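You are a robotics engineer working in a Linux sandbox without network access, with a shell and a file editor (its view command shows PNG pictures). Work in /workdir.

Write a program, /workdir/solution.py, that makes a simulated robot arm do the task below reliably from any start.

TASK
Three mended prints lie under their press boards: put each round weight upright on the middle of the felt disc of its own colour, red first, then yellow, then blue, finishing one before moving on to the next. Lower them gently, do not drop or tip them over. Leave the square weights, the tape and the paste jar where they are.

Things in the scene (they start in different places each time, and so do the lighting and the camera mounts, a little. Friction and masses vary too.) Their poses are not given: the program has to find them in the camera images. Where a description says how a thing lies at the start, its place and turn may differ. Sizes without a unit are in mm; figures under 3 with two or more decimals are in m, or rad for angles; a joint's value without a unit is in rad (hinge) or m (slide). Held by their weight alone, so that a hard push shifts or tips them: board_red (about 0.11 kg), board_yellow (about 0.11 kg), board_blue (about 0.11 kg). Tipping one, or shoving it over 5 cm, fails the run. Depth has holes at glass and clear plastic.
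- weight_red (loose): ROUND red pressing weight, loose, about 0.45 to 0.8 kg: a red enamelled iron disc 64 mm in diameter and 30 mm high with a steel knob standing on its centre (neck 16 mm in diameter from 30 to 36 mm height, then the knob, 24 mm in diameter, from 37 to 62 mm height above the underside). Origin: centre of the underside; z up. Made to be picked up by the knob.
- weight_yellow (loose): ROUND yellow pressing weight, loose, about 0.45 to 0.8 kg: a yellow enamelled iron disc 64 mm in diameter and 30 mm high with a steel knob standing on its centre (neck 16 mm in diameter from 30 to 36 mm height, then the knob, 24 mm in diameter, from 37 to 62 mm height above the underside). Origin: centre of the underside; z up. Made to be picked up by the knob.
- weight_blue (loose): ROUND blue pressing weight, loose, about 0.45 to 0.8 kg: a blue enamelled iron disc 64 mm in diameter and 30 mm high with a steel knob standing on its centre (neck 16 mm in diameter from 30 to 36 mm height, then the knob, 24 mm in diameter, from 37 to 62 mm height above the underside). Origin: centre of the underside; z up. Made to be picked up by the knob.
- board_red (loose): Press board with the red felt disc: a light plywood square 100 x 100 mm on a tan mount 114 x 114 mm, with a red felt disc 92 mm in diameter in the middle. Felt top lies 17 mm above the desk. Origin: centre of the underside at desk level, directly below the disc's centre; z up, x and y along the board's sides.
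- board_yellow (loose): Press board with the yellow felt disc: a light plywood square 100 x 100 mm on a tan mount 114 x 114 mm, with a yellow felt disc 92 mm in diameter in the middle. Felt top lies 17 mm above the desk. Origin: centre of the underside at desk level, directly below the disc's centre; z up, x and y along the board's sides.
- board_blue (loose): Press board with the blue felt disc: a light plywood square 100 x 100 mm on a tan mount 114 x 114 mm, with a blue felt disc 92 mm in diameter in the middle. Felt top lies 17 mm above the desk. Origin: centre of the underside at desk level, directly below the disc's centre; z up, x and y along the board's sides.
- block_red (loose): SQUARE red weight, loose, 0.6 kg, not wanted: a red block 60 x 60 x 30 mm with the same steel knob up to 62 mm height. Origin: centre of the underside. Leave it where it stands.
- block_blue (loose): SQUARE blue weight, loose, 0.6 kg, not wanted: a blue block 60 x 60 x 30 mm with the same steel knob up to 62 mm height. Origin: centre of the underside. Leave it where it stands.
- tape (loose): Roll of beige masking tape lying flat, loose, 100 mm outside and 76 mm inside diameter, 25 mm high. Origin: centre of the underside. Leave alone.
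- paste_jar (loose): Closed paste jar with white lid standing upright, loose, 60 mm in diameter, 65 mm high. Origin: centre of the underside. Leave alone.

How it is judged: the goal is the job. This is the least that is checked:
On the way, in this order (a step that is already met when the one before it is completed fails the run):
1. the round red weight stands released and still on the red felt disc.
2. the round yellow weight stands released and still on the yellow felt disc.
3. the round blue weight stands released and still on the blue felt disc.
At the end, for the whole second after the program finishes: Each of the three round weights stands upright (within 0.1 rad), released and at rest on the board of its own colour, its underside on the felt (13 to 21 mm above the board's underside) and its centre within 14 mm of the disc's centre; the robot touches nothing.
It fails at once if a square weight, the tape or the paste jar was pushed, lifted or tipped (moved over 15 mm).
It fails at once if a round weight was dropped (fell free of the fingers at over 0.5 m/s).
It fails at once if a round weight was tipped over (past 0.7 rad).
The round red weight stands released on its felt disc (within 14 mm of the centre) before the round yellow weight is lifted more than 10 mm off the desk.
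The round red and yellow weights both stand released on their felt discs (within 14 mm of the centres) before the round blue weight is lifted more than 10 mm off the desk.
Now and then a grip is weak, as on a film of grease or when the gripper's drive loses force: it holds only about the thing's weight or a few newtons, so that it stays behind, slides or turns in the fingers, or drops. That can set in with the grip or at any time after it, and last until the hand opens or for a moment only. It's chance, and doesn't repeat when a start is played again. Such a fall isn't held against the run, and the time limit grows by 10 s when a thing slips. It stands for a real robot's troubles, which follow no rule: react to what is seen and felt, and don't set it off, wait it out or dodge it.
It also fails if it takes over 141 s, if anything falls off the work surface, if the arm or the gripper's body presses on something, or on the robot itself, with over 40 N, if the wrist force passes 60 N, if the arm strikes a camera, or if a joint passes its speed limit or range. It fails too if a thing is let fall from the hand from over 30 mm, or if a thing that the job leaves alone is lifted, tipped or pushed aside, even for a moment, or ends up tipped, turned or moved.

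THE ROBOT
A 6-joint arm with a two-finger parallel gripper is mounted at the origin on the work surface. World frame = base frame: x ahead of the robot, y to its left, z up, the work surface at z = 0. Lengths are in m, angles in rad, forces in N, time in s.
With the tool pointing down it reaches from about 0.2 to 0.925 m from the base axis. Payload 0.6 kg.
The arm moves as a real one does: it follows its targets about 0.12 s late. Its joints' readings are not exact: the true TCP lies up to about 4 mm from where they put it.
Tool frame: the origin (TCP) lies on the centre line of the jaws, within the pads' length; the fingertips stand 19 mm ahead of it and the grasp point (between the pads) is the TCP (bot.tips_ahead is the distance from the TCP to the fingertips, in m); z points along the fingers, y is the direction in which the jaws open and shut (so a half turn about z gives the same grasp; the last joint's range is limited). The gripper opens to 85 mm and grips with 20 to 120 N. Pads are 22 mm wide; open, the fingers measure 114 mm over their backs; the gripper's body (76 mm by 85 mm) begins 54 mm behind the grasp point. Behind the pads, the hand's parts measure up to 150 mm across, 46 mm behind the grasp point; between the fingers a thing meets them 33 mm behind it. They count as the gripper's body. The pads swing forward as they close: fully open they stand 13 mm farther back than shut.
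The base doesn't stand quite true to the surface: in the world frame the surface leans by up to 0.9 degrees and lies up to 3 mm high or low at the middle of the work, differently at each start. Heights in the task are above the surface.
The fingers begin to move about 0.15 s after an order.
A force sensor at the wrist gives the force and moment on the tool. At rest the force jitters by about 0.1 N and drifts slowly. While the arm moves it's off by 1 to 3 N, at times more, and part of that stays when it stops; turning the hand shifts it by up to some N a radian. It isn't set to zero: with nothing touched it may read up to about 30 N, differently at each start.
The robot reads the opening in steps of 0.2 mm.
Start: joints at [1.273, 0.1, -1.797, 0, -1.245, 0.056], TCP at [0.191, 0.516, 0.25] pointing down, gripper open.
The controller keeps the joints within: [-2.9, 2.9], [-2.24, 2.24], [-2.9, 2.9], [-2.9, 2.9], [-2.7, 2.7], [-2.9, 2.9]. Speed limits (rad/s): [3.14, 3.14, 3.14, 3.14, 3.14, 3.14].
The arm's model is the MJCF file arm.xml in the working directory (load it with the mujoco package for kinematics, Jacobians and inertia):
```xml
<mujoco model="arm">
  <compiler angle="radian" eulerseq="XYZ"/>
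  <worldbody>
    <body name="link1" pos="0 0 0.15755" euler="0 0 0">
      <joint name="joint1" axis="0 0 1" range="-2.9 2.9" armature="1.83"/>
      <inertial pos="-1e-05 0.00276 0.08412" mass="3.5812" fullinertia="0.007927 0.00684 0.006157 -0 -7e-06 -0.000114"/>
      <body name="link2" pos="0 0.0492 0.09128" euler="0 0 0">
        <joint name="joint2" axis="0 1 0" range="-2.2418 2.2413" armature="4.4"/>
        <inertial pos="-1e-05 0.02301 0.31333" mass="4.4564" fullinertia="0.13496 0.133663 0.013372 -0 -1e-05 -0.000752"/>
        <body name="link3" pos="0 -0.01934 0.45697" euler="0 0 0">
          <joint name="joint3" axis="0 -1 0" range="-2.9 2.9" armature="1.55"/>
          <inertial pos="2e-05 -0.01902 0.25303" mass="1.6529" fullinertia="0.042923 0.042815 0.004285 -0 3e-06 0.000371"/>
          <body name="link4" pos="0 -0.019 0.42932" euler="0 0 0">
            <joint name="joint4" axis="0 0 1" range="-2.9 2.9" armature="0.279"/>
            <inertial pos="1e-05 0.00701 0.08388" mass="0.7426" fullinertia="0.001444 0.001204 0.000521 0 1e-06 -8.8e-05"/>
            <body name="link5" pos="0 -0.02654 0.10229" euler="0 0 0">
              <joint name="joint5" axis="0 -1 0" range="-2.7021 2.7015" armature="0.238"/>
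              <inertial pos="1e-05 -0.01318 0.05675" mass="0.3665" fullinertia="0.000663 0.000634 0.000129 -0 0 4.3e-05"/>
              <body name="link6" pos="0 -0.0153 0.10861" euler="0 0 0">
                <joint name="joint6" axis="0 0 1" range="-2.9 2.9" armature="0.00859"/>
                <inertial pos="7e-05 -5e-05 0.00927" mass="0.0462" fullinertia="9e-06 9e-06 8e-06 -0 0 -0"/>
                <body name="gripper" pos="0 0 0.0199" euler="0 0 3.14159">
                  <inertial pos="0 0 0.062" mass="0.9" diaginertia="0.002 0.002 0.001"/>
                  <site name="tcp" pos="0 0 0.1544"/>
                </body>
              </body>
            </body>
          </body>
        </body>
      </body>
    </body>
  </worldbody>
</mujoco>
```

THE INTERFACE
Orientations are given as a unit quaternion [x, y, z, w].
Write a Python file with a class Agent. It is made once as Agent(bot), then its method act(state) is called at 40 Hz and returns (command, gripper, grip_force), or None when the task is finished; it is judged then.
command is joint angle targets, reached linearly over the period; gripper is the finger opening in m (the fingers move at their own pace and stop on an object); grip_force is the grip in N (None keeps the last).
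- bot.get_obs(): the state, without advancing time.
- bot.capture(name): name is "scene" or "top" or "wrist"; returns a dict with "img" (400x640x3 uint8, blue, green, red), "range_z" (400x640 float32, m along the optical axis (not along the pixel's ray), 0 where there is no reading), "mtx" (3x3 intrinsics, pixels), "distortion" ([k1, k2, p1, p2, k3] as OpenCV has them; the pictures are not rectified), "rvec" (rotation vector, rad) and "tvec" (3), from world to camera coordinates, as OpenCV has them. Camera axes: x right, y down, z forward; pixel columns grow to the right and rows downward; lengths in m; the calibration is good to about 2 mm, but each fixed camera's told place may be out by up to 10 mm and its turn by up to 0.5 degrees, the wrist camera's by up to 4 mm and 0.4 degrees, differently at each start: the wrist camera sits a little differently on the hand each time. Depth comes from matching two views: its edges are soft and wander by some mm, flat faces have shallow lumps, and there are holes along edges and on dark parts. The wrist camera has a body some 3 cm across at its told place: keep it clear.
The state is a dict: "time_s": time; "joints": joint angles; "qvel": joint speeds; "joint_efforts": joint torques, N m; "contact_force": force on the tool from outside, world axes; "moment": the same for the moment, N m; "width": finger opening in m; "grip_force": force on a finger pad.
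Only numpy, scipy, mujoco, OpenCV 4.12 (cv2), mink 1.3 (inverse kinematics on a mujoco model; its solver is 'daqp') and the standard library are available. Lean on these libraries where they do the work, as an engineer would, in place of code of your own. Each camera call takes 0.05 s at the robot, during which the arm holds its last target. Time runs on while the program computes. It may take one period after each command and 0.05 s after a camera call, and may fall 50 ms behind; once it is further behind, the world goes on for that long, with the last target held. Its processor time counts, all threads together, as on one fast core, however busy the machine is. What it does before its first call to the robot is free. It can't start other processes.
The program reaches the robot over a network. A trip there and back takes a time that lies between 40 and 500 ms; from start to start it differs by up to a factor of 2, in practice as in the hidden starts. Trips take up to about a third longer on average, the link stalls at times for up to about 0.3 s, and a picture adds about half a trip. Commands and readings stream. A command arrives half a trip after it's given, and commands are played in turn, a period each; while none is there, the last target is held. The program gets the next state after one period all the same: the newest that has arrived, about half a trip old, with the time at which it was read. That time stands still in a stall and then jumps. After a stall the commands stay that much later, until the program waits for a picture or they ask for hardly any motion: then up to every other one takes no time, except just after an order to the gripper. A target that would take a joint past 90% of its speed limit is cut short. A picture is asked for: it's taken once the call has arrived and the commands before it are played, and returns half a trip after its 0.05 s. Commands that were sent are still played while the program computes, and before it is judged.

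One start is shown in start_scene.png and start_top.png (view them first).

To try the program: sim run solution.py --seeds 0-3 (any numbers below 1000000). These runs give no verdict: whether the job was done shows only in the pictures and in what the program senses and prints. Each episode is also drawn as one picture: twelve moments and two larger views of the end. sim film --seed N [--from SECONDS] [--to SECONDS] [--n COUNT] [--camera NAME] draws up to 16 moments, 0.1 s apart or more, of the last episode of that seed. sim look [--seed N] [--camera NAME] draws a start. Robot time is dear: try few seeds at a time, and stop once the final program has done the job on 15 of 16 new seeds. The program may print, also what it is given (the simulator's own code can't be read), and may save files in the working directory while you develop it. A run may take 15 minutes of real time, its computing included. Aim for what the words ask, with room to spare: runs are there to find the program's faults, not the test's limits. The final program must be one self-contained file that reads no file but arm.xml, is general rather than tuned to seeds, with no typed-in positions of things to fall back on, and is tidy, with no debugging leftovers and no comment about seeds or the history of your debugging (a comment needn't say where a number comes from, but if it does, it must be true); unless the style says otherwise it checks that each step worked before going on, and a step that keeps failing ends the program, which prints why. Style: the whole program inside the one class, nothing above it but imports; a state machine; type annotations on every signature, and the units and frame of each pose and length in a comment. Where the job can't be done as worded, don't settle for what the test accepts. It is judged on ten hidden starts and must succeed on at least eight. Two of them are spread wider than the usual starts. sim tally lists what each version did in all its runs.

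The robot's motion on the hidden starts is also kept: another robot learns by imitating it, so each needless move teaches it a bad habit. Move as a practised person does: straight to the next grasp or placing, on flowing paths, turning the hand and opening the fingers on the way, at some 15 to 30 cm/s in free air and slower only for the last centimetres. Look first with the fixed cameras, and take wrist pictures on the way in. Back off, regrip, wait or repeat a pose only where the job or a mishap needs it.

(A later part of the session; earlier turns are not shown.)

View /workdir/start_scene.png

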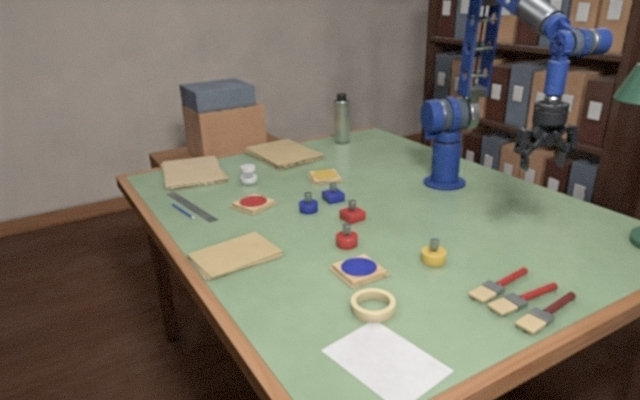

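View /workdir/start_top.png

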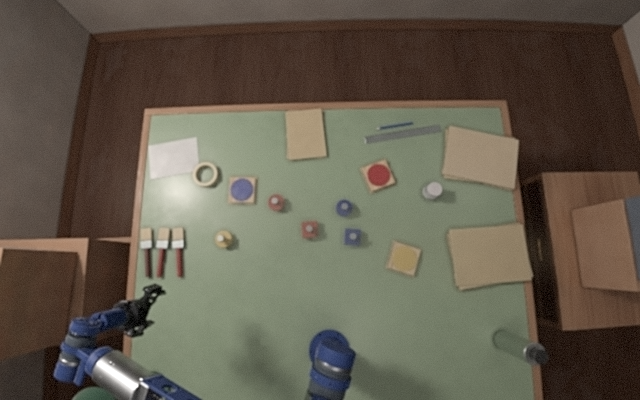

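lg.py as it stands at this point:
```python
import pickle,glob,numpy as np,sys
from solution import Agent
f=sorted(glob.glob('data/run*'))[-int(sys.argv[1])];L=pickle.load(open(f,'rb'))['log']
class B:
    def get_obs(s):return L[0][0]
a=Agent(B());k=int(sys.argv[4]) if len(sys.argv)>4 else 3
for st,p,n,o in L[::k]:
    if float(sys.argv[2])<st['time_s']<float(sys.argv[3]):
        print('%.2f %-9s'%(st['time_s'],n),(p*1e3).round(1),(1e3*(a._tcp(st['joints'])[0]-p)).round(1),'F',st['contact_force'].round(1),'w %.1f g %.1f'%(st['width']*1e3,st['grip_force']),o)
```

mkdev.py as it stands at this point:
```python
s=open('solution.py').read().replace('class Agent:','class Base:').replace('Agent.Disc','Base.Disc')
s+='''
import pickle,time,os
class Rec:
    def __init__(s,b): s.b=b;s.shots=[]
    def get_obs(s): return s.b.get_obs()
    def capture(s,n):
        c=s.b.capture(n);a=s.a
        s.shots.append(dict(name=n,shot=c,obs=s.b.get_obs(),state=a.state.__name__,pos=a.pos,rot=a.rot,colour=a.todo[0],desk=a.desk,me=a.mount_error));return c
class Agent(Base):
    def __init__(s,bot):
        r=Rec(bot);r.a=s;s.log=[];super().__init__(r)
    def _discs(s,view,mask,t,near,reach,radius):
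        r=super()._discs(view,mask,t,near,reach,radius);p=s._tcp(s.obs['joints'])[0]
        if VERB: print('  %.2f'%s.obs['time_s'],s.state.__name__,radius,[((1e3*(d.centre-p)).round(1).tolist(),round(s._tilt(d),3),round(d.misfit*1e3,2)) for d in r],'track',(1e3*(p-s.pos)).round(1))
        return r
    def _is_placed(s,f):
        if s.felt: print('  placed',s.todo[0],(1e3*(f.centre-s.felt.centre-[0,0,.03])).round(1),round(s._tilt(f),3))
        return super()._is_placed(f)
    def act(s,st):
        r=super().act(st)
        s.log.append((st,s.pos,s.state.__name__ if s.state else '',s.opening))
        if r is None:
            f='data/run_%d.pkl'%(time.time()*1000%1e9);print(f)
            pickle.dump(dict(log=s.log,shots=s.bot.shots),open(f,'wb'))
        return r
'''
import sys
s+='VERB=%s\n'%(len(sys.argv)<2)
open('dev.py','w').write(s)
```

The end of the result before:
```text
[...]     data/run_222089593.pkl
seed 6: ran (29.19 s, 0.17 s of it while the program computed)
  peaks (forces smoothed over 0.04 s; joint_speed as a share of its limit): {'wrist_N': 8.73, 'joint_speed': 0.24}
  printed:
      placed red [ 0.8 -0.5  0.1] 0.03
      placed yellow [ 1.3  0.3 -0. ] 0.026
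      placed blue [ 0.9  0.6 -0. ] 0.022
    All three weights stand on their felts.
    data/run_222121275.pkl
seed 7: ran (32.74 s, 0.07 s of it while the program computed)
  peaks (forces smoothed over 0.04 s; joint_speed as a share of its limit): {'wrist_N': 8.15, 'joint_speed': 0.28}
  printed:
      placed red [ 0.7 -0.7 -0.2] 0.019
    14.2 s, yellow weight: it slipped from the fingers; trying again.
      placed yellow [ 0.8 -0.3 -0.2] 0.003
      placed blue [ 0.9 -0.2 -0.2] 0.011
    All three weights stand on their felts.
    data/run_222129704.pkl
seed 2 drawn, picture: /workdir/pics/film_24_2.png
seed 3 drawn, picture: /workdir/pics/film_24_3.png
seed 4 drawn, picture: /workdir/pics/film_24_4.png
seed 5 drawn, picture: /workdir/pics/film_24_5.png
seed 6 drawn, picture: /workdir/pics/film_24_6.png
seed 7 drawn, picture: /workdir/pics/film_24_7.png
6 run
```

```bash
cd /workdir; python lg.py 1 12.3 17.5 4; sim film --seed 7 --from 13.2 --to 17.5 --n 12 --camera wrist
```

View /workdir/pics/film_24_7.png

```text
12.38 _close    [ 634.6 -247.   131.7] [-0.5  0.3  3.5] F [ 1.2 -5.2  0.5] w 52.0 g 0.0 0.052
12.47 _close    [ 634.5 -247.1  123.8] [-0.2  0.3 11.5] F [ 1.  -5.6  0.7] w 52.0 g 0.0 0.052
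12.57 _close    [ 634.5 -247.2  111.4] [ 0.2  0.2 22.9] F [ 0.9 -5.5  0.7] w 52.0 g 0.0 0.052
12.68 _close    [ 634.4 -247.2   97.2] [ 1.  -0.1 33.4] F [ 1.5 -4.7  1.2] w 52.0 g 0.0 0.052
12.77 _close    [ 634.4 -247.2   82.8] [ 0.9 -0.2 39.5] F [ 0.9 -5.   1. ] w 52.0 g 0.0 0.052
12.88 _close    [ 634.4 -247.2   69.7] [ 0.3 -0.1 38. ] F [ 0.1 -4.5  0.7] w 52.0 g 0.0 0.052
12.98 _close    [ 634.4 -247.2   60.5] [-0.2  0.  31.1] F [ 1.  -4.8  1. ] w 52.0 g 0.0 0.052
13.06 _close    [ 634.4 -247.2   56.5] [-0.3  0.1 24.3] F [ 0.8 -6.   0.9] w 52.0 g 0.0 0.0
13.16 _close    [ 634.4 -247.2   55.8] [-0.4  0.1 12.4] F [ 0.8 -5.3 -0.2] w 52.0 g 0.0 0.0
13.25 _close    [ 634.4 -247.2   55.8] [-0.6  0.2  4.7] F [ 1.2 -4.8 -0.1] w 52.0 g 0.0 0.0
13.35 _close    [ 634.4 -247.2   55.8] [-0.3  0.1  0.8] F [ 1.4 -5.7  0.2] w 49.5 g 0.0 0.0
13.47 _close    [ 634.4 -247.2   55.8] [ 0.  -0.   0.2] F [ 1.2 -5.4  0.6] w 31.2 g 0.0 0.0
13.57 _aim      [ 634.4 -247.2   55.9] [ 0.3 -0.3  0.4] F [ 1.3 -4.4  3.2] w 22.9 g 31.3 0.0
13.68 _aim      [ 634.4 -247.2   57.3] [ 0.3 -0.3 -1. ] F [ 0.9 -5.3  3.7] w 22.9 g 31.4 0.0
13.78 _aim      [ 634.4 -247.2   63.4] [ 0.3 -0.2 -7.1] F [ 1.1 -4.7  3.2] w 22.9 g 31.3 0.0
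13.88 _aim      [ 634.4 -247.2   75.4] [  0.3  -0.2 -19.1] F [ 1.5 -4.9  2.2] w 22.9 g 31.2 0.0
13.95 _aim      [ 634.4 -247.2   90.4] [ -0.1  -0.  -33.7] F [ 1.5 -5.2 -2.6] w 22.9 g 30.3 0.0
14.07 _aim      [ 634.5 -247.1  102.4] [ -2.1   0.5 -39.3] F [ 0.7 -5.8 -2.8] w 22.7 g 29.5 0.0
14.18 _aim      [ 635.8 -245.1  108.5] [ -2.9  -1.7 -30.8] F [ 0.6 -5.7 -1.1] w 21.4 g 29.3 0.0
14.28 _reach    [ 640.  -238.1  110. ] [ -5.3  -9.2 -15.8] F [ 1.1 -4.6  1. ] w 7.5 g 0.0 0.0
14.36 _reach    [ 644.1 -231.   110.2] [ -8.6 -16.5  -6.6] F [ 1.2 -6.3  0.6] w 0.2 g 0.0 0.0
14.47 _reach    [ 645.4 -228.8  110.2] [ -8.2 -15.7  -0.2] F [ 0.5 -6.1  0.6] w 0.0 g 0.0 0.0
14.58 _inspect  [ 645.4 -228.8  110.6] [-4.1 -8.   0.5] F [ 2.  -5.2  0.2] w 0.0 g 0.0 0.052
14.68 _inspect  [ 645.4 -228.8  113.8] [-1.  -2.  -2.9] F [ 1.1 -4.8  0.6] w 0.0 g 0.0 0.052
14.78 _inspect  [ 645.4 -228.8  121.4] [  0.    0.4 -11.1] F [ 1.2 -5.2  0.6] w 0.0 g 0.0 0.052
14.84 _inspect  [ 645.3 -228.8  130.5] [  0.    0.6 -20. ] F [ 1.4 -5.7  0.4] w 8.3 g 0.0 0.052
14.97 _inspect  [ 644.3 -230.3  135.9] [  0.6   2.3 -22.2] F [ 1.  -6.1  0.3] w 28.3 g 0.0 0.052
15.07 _inspect  [ 640.8 -235.3  137.2] [  4.2   7.2 -16. ] F [ 1.8 -5.6  0.7] w 42.0 g 0.0 0.052
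15.18 _inspect  [ 636.3 -241.7  137.2] [ 9.3 13.  -5. ] F [ 1.7 -4.9  0.5] w 52.0 g 0.0 0.052
15.22 _inspect  [ 633.5 -245.8  137.1] [11.9 16.5 -2.7] F [ 2. -5.  1.] w 52.0 g 0.0 0.052
15.38 _inspect  [ 632.9 -246.7  137.1] [ 8.1 10.3  1.1] F [ 1.3 -5.5  0.9] w 52.0 g 0.0 0.052
15.76 _close    [ 632.9 -246.7  136.9] [-0.2 -0.4  0.1] F [ 1.  -5.6  0.5] w 52.0 g 0.0 0.052
15.87 _close    [ 633.1 -246.7  134.9] [-0.4 -0.5  2.1] F [ 0.9 -5.4  0.6] w 52.0 g 0.0 0.052
15.95 _close    [ 633.7 -246.5  128.2] [-1.  -0.6  8.8] F [ 1.1 -5.4  0.6] w 52.0 g 0.0 0.052
16.05 _close    [ 634.2 -246.4  116.4] [-1.4 -0.8 20.5] F [ 0.9 -5.6  0.9] w 52.0 g 0.0 0.052
16.15 _close    [ 634.5 -246.3  102. ] [-0.9 -0.8 33.2] F [ 1.1 -4.9  1.5] w 52.0 g 0.0 0.052
16.26 _close    [ 634.6 -246.3   87.3] [-0.2 -0.6 40. ] F [ 1.4 -4.7  0.5] w 52.0 g 0.0 0.052
16.36 _close    [ 634.6 -246.3   73.2] [-0.  -0.3 41. ] F [ 0.8 -5.3 -0.6] w 52.0 g 0.0 0.052
16.47 _close    [ 634.6 -246.3   62.6] [-0.2  0.  35.2] F [ 1.2 -6.2  1.8] w 52.0 g 0.0 0.052
16.56 _close    [ 634.6 -246.3   57.2] [-0.3  0.1 26.8] F [ 1.7 -5.5  1. ] w 52.0 g 0.0 0.0
16.67 _close    [ 634.6 -246.3   55.9] [-0.4  0.1 13.6] F [ 1.9 -4.7  0.7] w 52.0 g 0.0 0.0
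16.75 _close    [ 634.6 -246.3   55.8] [-0.6  0.2  5.6] F [ 1.6 -5.3 -0.8] w 52.0 g 0.0 0.0
16.87 _close    [ 634.6 -246.3   55.8] [-0.4  0.1  0.5] F [ 1.3 -5.7 -0.2] w 48.5 g 0.0 0.0
16.96 _close    [ 634.6 -246.3   55.8] [-0.1 -0.   0.1] F [ 1.2 -5.5  0.5] w 34.9 g 0.0 0.0
17.06 _aim      [ 634.6 -246.3   55.9] [ 0.2 -0.2  0.4] F [ 1.7 -4.9  3.6] w 22.9 g 31.4 0.0
17.16 _aim      [ 634.6 -246.3   56.7] [ 0.2 -0.2 -0.4] F [ 0.7 -6.   3.4] w 22.9 g 31.4 0.0
17.27 _aim      [ 634.6 -246.3   61.3] [ 0.2 -0.2 -5.1] F [ 0.7 -5.8  3.1] w 22.9 g 31.4 0.0
17.36 _aim      [ 634.6 -246.3   71.9] [  0.2  -0.2 -15.7] F [ 0.5 -5.9  3.1] w 22.9 g 31.4 0.0
17.45 _aim      [ 634.6 -246.3   86.7] [ -0.1   0.1 -30.3] F [ 1.8 -6.  -4.7] w 22.9 g 30.5 0.0
picture: /workdir/pics/part_0_7.png
```

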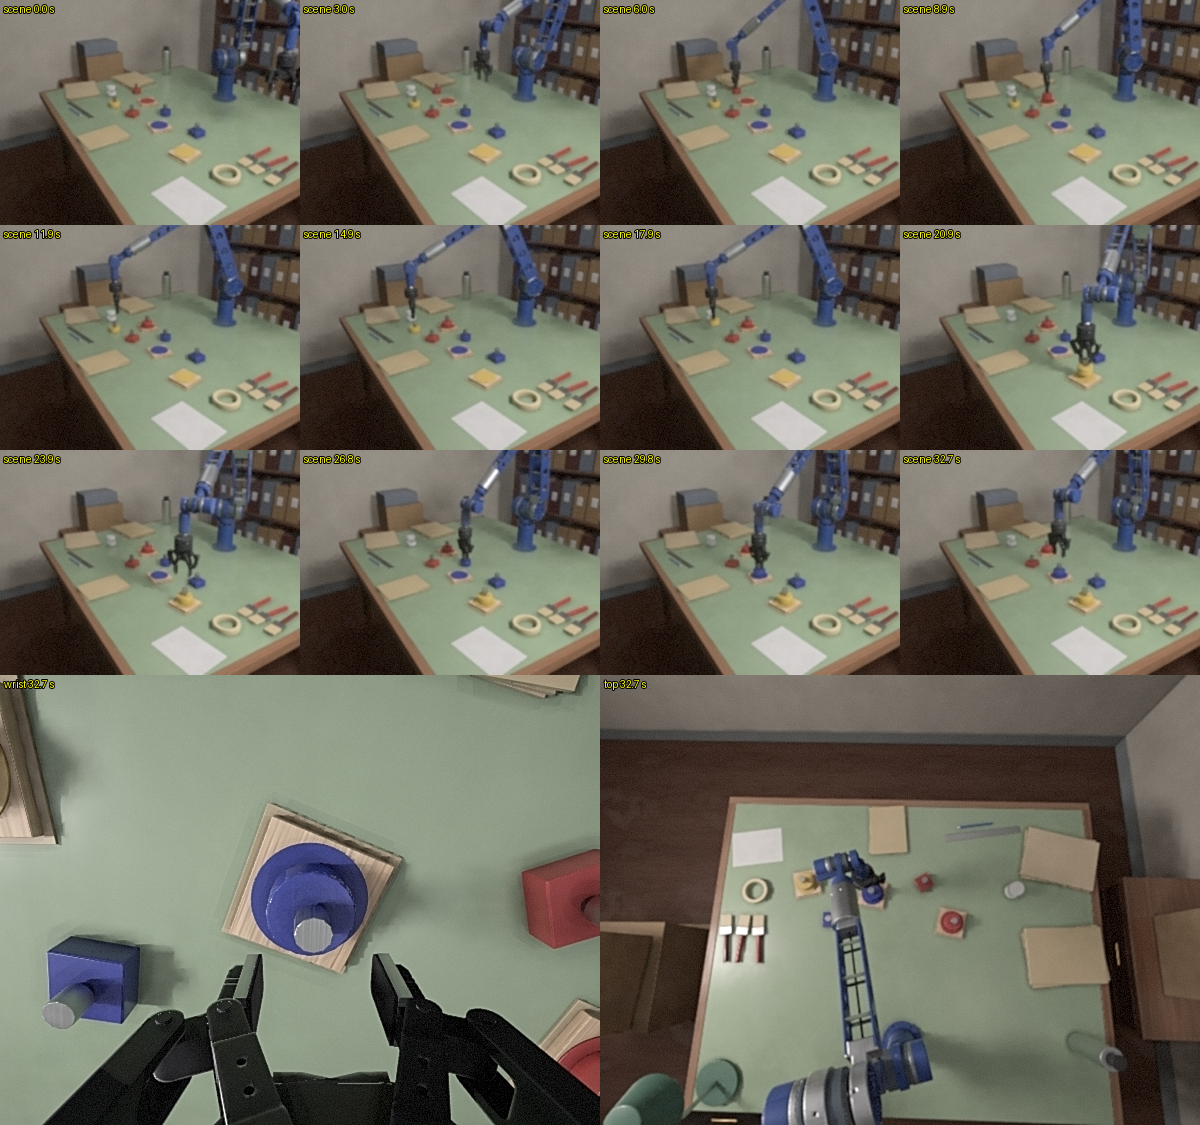

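```bash
cd /workdir; python mkdev.py; sed 's/^class Agent(Base)/class Mid(Base)/' dev.py > inject.py; cat >> inject.py <<'E'
class Agent(Mid):
    done=();n=0
    def act(s,st):
        r=super().act(st)
        if r is None: return r
        if s.todo and s.state==s._aim and s.queue and s.todo[0] not in s.done:
            d=np.linalg.norm(s.pos[:2]-s.felts[s.todo[0]]-s.shift)
            if d<dict(red=.085,yellow=.11,blue=.06)[s.todo[0]]: s.done+=(s.todo[0],);s.n=6;print('INJECT',st['time_s'])
        if s.n>0: s.n-=1;return r[0],.035,r[2]
        return r
E
sim run inject.py --seeds 2-4
```

```text
seed 2: ran (14.07 s, 0.12 s of it while the program computed)
  peaks (forces smoothed over 0.04 s; joint_speed as a share of its limit): {'wrist_N': 8.06, 'joint_speed': 0.22}
  printed:
      4.62 _inspect 0.032 [([-5.0, 0.6, -106.4], 0.011, 0.42)] track [-1.1  0.2  0.2]
    INJECT 9.0667
    9.8 s, red weight: it slipped from the fingers; trying again.
      11.28 _inspect 0.032 [([-15.6, -38.9, -93.3], 1.006, 0.97)] track [ 0.1 -0.2  0.1]
      11.28 _inspect 0.032 [([-15.6, -38.9, -93.3], 1.007, 0.97)] track [ 0.1 -0.2  0.1]
    11.3 s, red weight: it is not under the hand; trying again.
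      12.65 _search 0.032 [] track [ 0.1 -0.2 -0.4]
      12.65 _search 0.032 [] track [ 0.1 -0.2 -0.4]
    Stopped with red, yellow, blue still to do: the red weight is lost or lies on its side
    data/run_222163506.pkl
seed 3: ran (45.92 s, 0.07 s of it while the program computed)
  peaks (forces smoothed over 0.04 s; joint_speed as a share of its limit): {'wrist_N': 8.72, 'joint_speed': 0.35}
  printed:
      4.02 _inspect 0.032 [([0.2, 9.6, -109.0], 0.015, 0.46)] track [-0.8  0.6  0. ]
    INJECT 6.3583
    7.0 s, red weight: it slipped from the fingers; trying again.
      8.53 _inspect 0.032 [([-23.9, 26.9, -87.4], 0.078, 0.43)] track [-0.1 -0.   0. ]
      11.57 _aim 0.046 [([0.8, -0.3, -74.0], 0.02, 0.18)] track [-0.4 -0.   0.3]
      11.57 _aim 0.032 [([-0.3, -0.0, -23.0], 0.018, 0.34)] track [-0.4 -0.   0.3]
      13.23 _verify 0.046 [([-1.2, -0.0, -53.3], 0.017, 0.16)] track [ 0.6 -0.4  0.5]
      13.23 _verify 0.032 [([-0.9, 0.7, -23.2], 0.016, 0.36)] track [ 0.6 -0.4  0.5]
      placed red [0.3 0.7 0.1] 0.016
      15.70 _inspect 0.032 [([-2.2, -0.5, -106.3], 0.013, 0.42)] track [-0.1  0.3 -0.3]
    17.7 s, yellow weight: it slipped from the fingers; trying again.
      19.17 _inspect 0.032 [([-0.4, -0.1, -104.7], 0.012, 0.3)] track [-0.3 -0.4 -0.4]
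    INJECT 21.3917
    22.0 s, yellow weight: it slipped from the fingers; trying again.
      23.56 _inspect 0.032 [([35.9, -14.8, -97.3], 0.32, 0.48)] track [-0.3 -0.3 -0.6]
      26.82 _aim 0.046 [([-4.9, 1.7, -73.8], 0.013, 0.31)] track [-0.1  0.3 -0.3]
      26.82 _aim 0.046 [([-3.8, 1.7, -73.9], 0.013, 0.2)] track [-0.1  0.3 -0.3]
      26.82 _aim 0.032 [([3.6, 0.7, -21.5], 0.021, 0.33)] track [-0.1  0.3 -0.3]
      28.50 _verify 0.046 [([1.0, 0.7, -52.0], 0.01, 0.39)] track [ 1.1 -0.   0.7]
      28.50 _verify 0.046 [([2.0, 0.3, -52.2], 0.016, 0.18)] track [ 1.1 -0.   0.7]
      28.50 _verify 0.032 [([3.6, 0.7, -22.1], 0.01, 0.3)] track [ 1.1 -0.   0.7]
      placed yellow [1.6 0.3 0.1] 0.01
      30.63 _inspect 0.032 [([-0.3, -0.8, -105.3], 0.007, 0.36)] track [-0.6  0.2 -0.3]
    32.7 s, blue weight: it slipped from the fingers; trying again.
      34.12 _inspect 0.032 [([0.2, 1.6, -104.7], 0.004, 0.49)] track [ 0.  -0.6 -0.4]
    INJECT 36.95
    37.7 s, blue weight: it slipped from the fingers; trying again.
      39.16 _inspect 0.032 [([23.5, -9.1, -90.3], 0.004, 0.58)] track [-0.4  0.1 -0. ]
      42.02 _aim 0.046 [([0.4, -2.5, -73.6], 0.005, 0.13)] track [-0.5  0.1 -0.2]
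      42.02 _aim 0.032 [([0.8, 1.5, -22.4], 0.011, 0.37)] track [-0.5  0.1 -0.2]
      43.62 _verify 0.046 [([-0.0, 0.5, -52.8], 0.006, 0.12)] track [0.8 0.8 0.4]
      43.62 _verify 0.032 [([0.6, 1.2, -22.9], 0.004, 0.24)] track [0.8 0.8 0.4]
      placed blue [ 0.6  0.7 -0. ] 0.004
    All three weights stand on their felts.
    data/run_222205825.pkl
seed 4: ran (44.25 s, 0.16 s of it while the program computed)
  peaks (forces smoothed over 0.04 s; joint_speed as a share of its limit): {'wrist_N': 8.95, 'joint_speed': 0.4}
  printed:
      3.23 _inspect 0.032 [([2.2, 3.6, -101.6], 0.013, 0.37)] track [-0.6 -0.3 -0.1]
    INJECT 6.9
    7.6 s, red weight: it slipped from the fingers; trying again.
      9.10 _inspect 0.032 [([41.3, 54.5, -97.7], 0.322, 0.37)] track [-0.2  0.1 -0.2]
    9.1 s, red weight: it lies too far off for a good look; trying again.
      10.07 _inspect 0.032 [([0.6, 0.1, -96.7], 0.326, 0.45)] track [-0.1  0.2 -0.1]
      13.71 _aim 0.046 [([6.2, -2.5, -74.0], 0.013, 0.14)] track [0.  0.2 0. ]
      13.71 _aim 0.032 [([-0.2, 0.7, -24.1], 0.016, 0.4)] track [0.  0.2 0. ]
      15.41 _verify 0.046 [([-1.0, 0.8, -54.1], 0.012, 0.15)] track [ 0.5 -0.2  0.1]
      15.41 _verify 0.032 [([0.3, 0.6, -24.2], 0.015, 0.27)] track [ 0.5 -0.2  0.1]
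      placed red [ 1.2 -0.2 -0.1] 0.015
      18.17 _inspect 0.032 [([1.0, -1.7, -106.7], 0.017, 0.46)] track [-0.6 -0.2 -0.1]
    INJECT 21.2083
    21.8 s, yellow weight: it slipped from the fingers; trying again.
      23.31 _inspect 0.032 [([-4.9, 42.1, -94.8], 0.318, 0.49)] track [0.2 0.5 0. ]
      26.68 _aim 0.046 [] track [-0.2  0.4 -0.1]
      26.68 _aim 0.046 [([5.5, -3.3, -73.6], 0.014, 0.27)] track [-0.2  0.4 -0.1]
      26.68 _aim 0.046 [([6.1, -3.7, -73.7], 0.015, 0.21)] track [-0.2  0.4 -0.1]
      26.68 _aim 0.032 [([0.6, 0.4, -26.0], 0.003, 0.41)] track [-0.2  0.4 -0.1]
      28.38 _verify 0.046 [([-2.8, 0.7, -55.7], 0.008, 1.28)] track [ 0.1 -0.1 -0.3]
      28.38 _verify 0.046 [([0.3, 0.6, -55.6], 0.011, 0.28)] track [ 0.1 -0.1 -0.3]
      28.38 _verify 0.046 [([0.7, 0.4, -55.6], 0.013, 0.17)] track [ 0.1 -0.1 -0.3]
      28.38 _verify 0.032 [([1.6, 0.2, -25.7], 0.023, 0.29)] track [ 0.1 -0.1 -0.3]
      placed yellow [ 0.8 -0.2 -0. ] 0.023
      32.02 _inspect 0.032 [([-0.9, -1.6, -109.4], 0.012, 0.4)] track [-0.4 -0.6 -0.1]
    INJECT 34.5333
    35.7 s, blue weight: it slipped from the fingers; trying again.
      37.17 _inspect 0.032 [([-34.3, 6.6, -85.7], 0.023, 0.58)] track [ 0.   0.  -0.2]
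      40.38 _aim 0.046 [([-0.9, 1.8, -73.8], 0.019, 0.14)] track [ 0.1 -0.4 -0.1]
      40.38 _aim 0.032 [([-0.2, 0.2, -22.9], 0.046, 0.37)] track [ 0.1 -0.4 -0.1]
      41.96 _verify 0.046 [([-2.0, -1.3, -53.6], 0.016, 0.14)] track [1.  0.7 0.7]
      41.96 _verify 0.032 [([-0.9, 0.2, -23.8], 0.023, 0.25)] track [1.  0.7 0.7]
      placed blue [ 1.1  1.5 -0.2] 0.023
    All three weights stand on their felts.
    data/run_222192978.pkl
seed 2 drawn, picture: /workdir/pics/film_27_2.png
seed 3 drawn, picture: /workdir/pics/film_27_3.png
seed 4 drawn, picture: /workdir/pics/film_27_4.png
3 run
```

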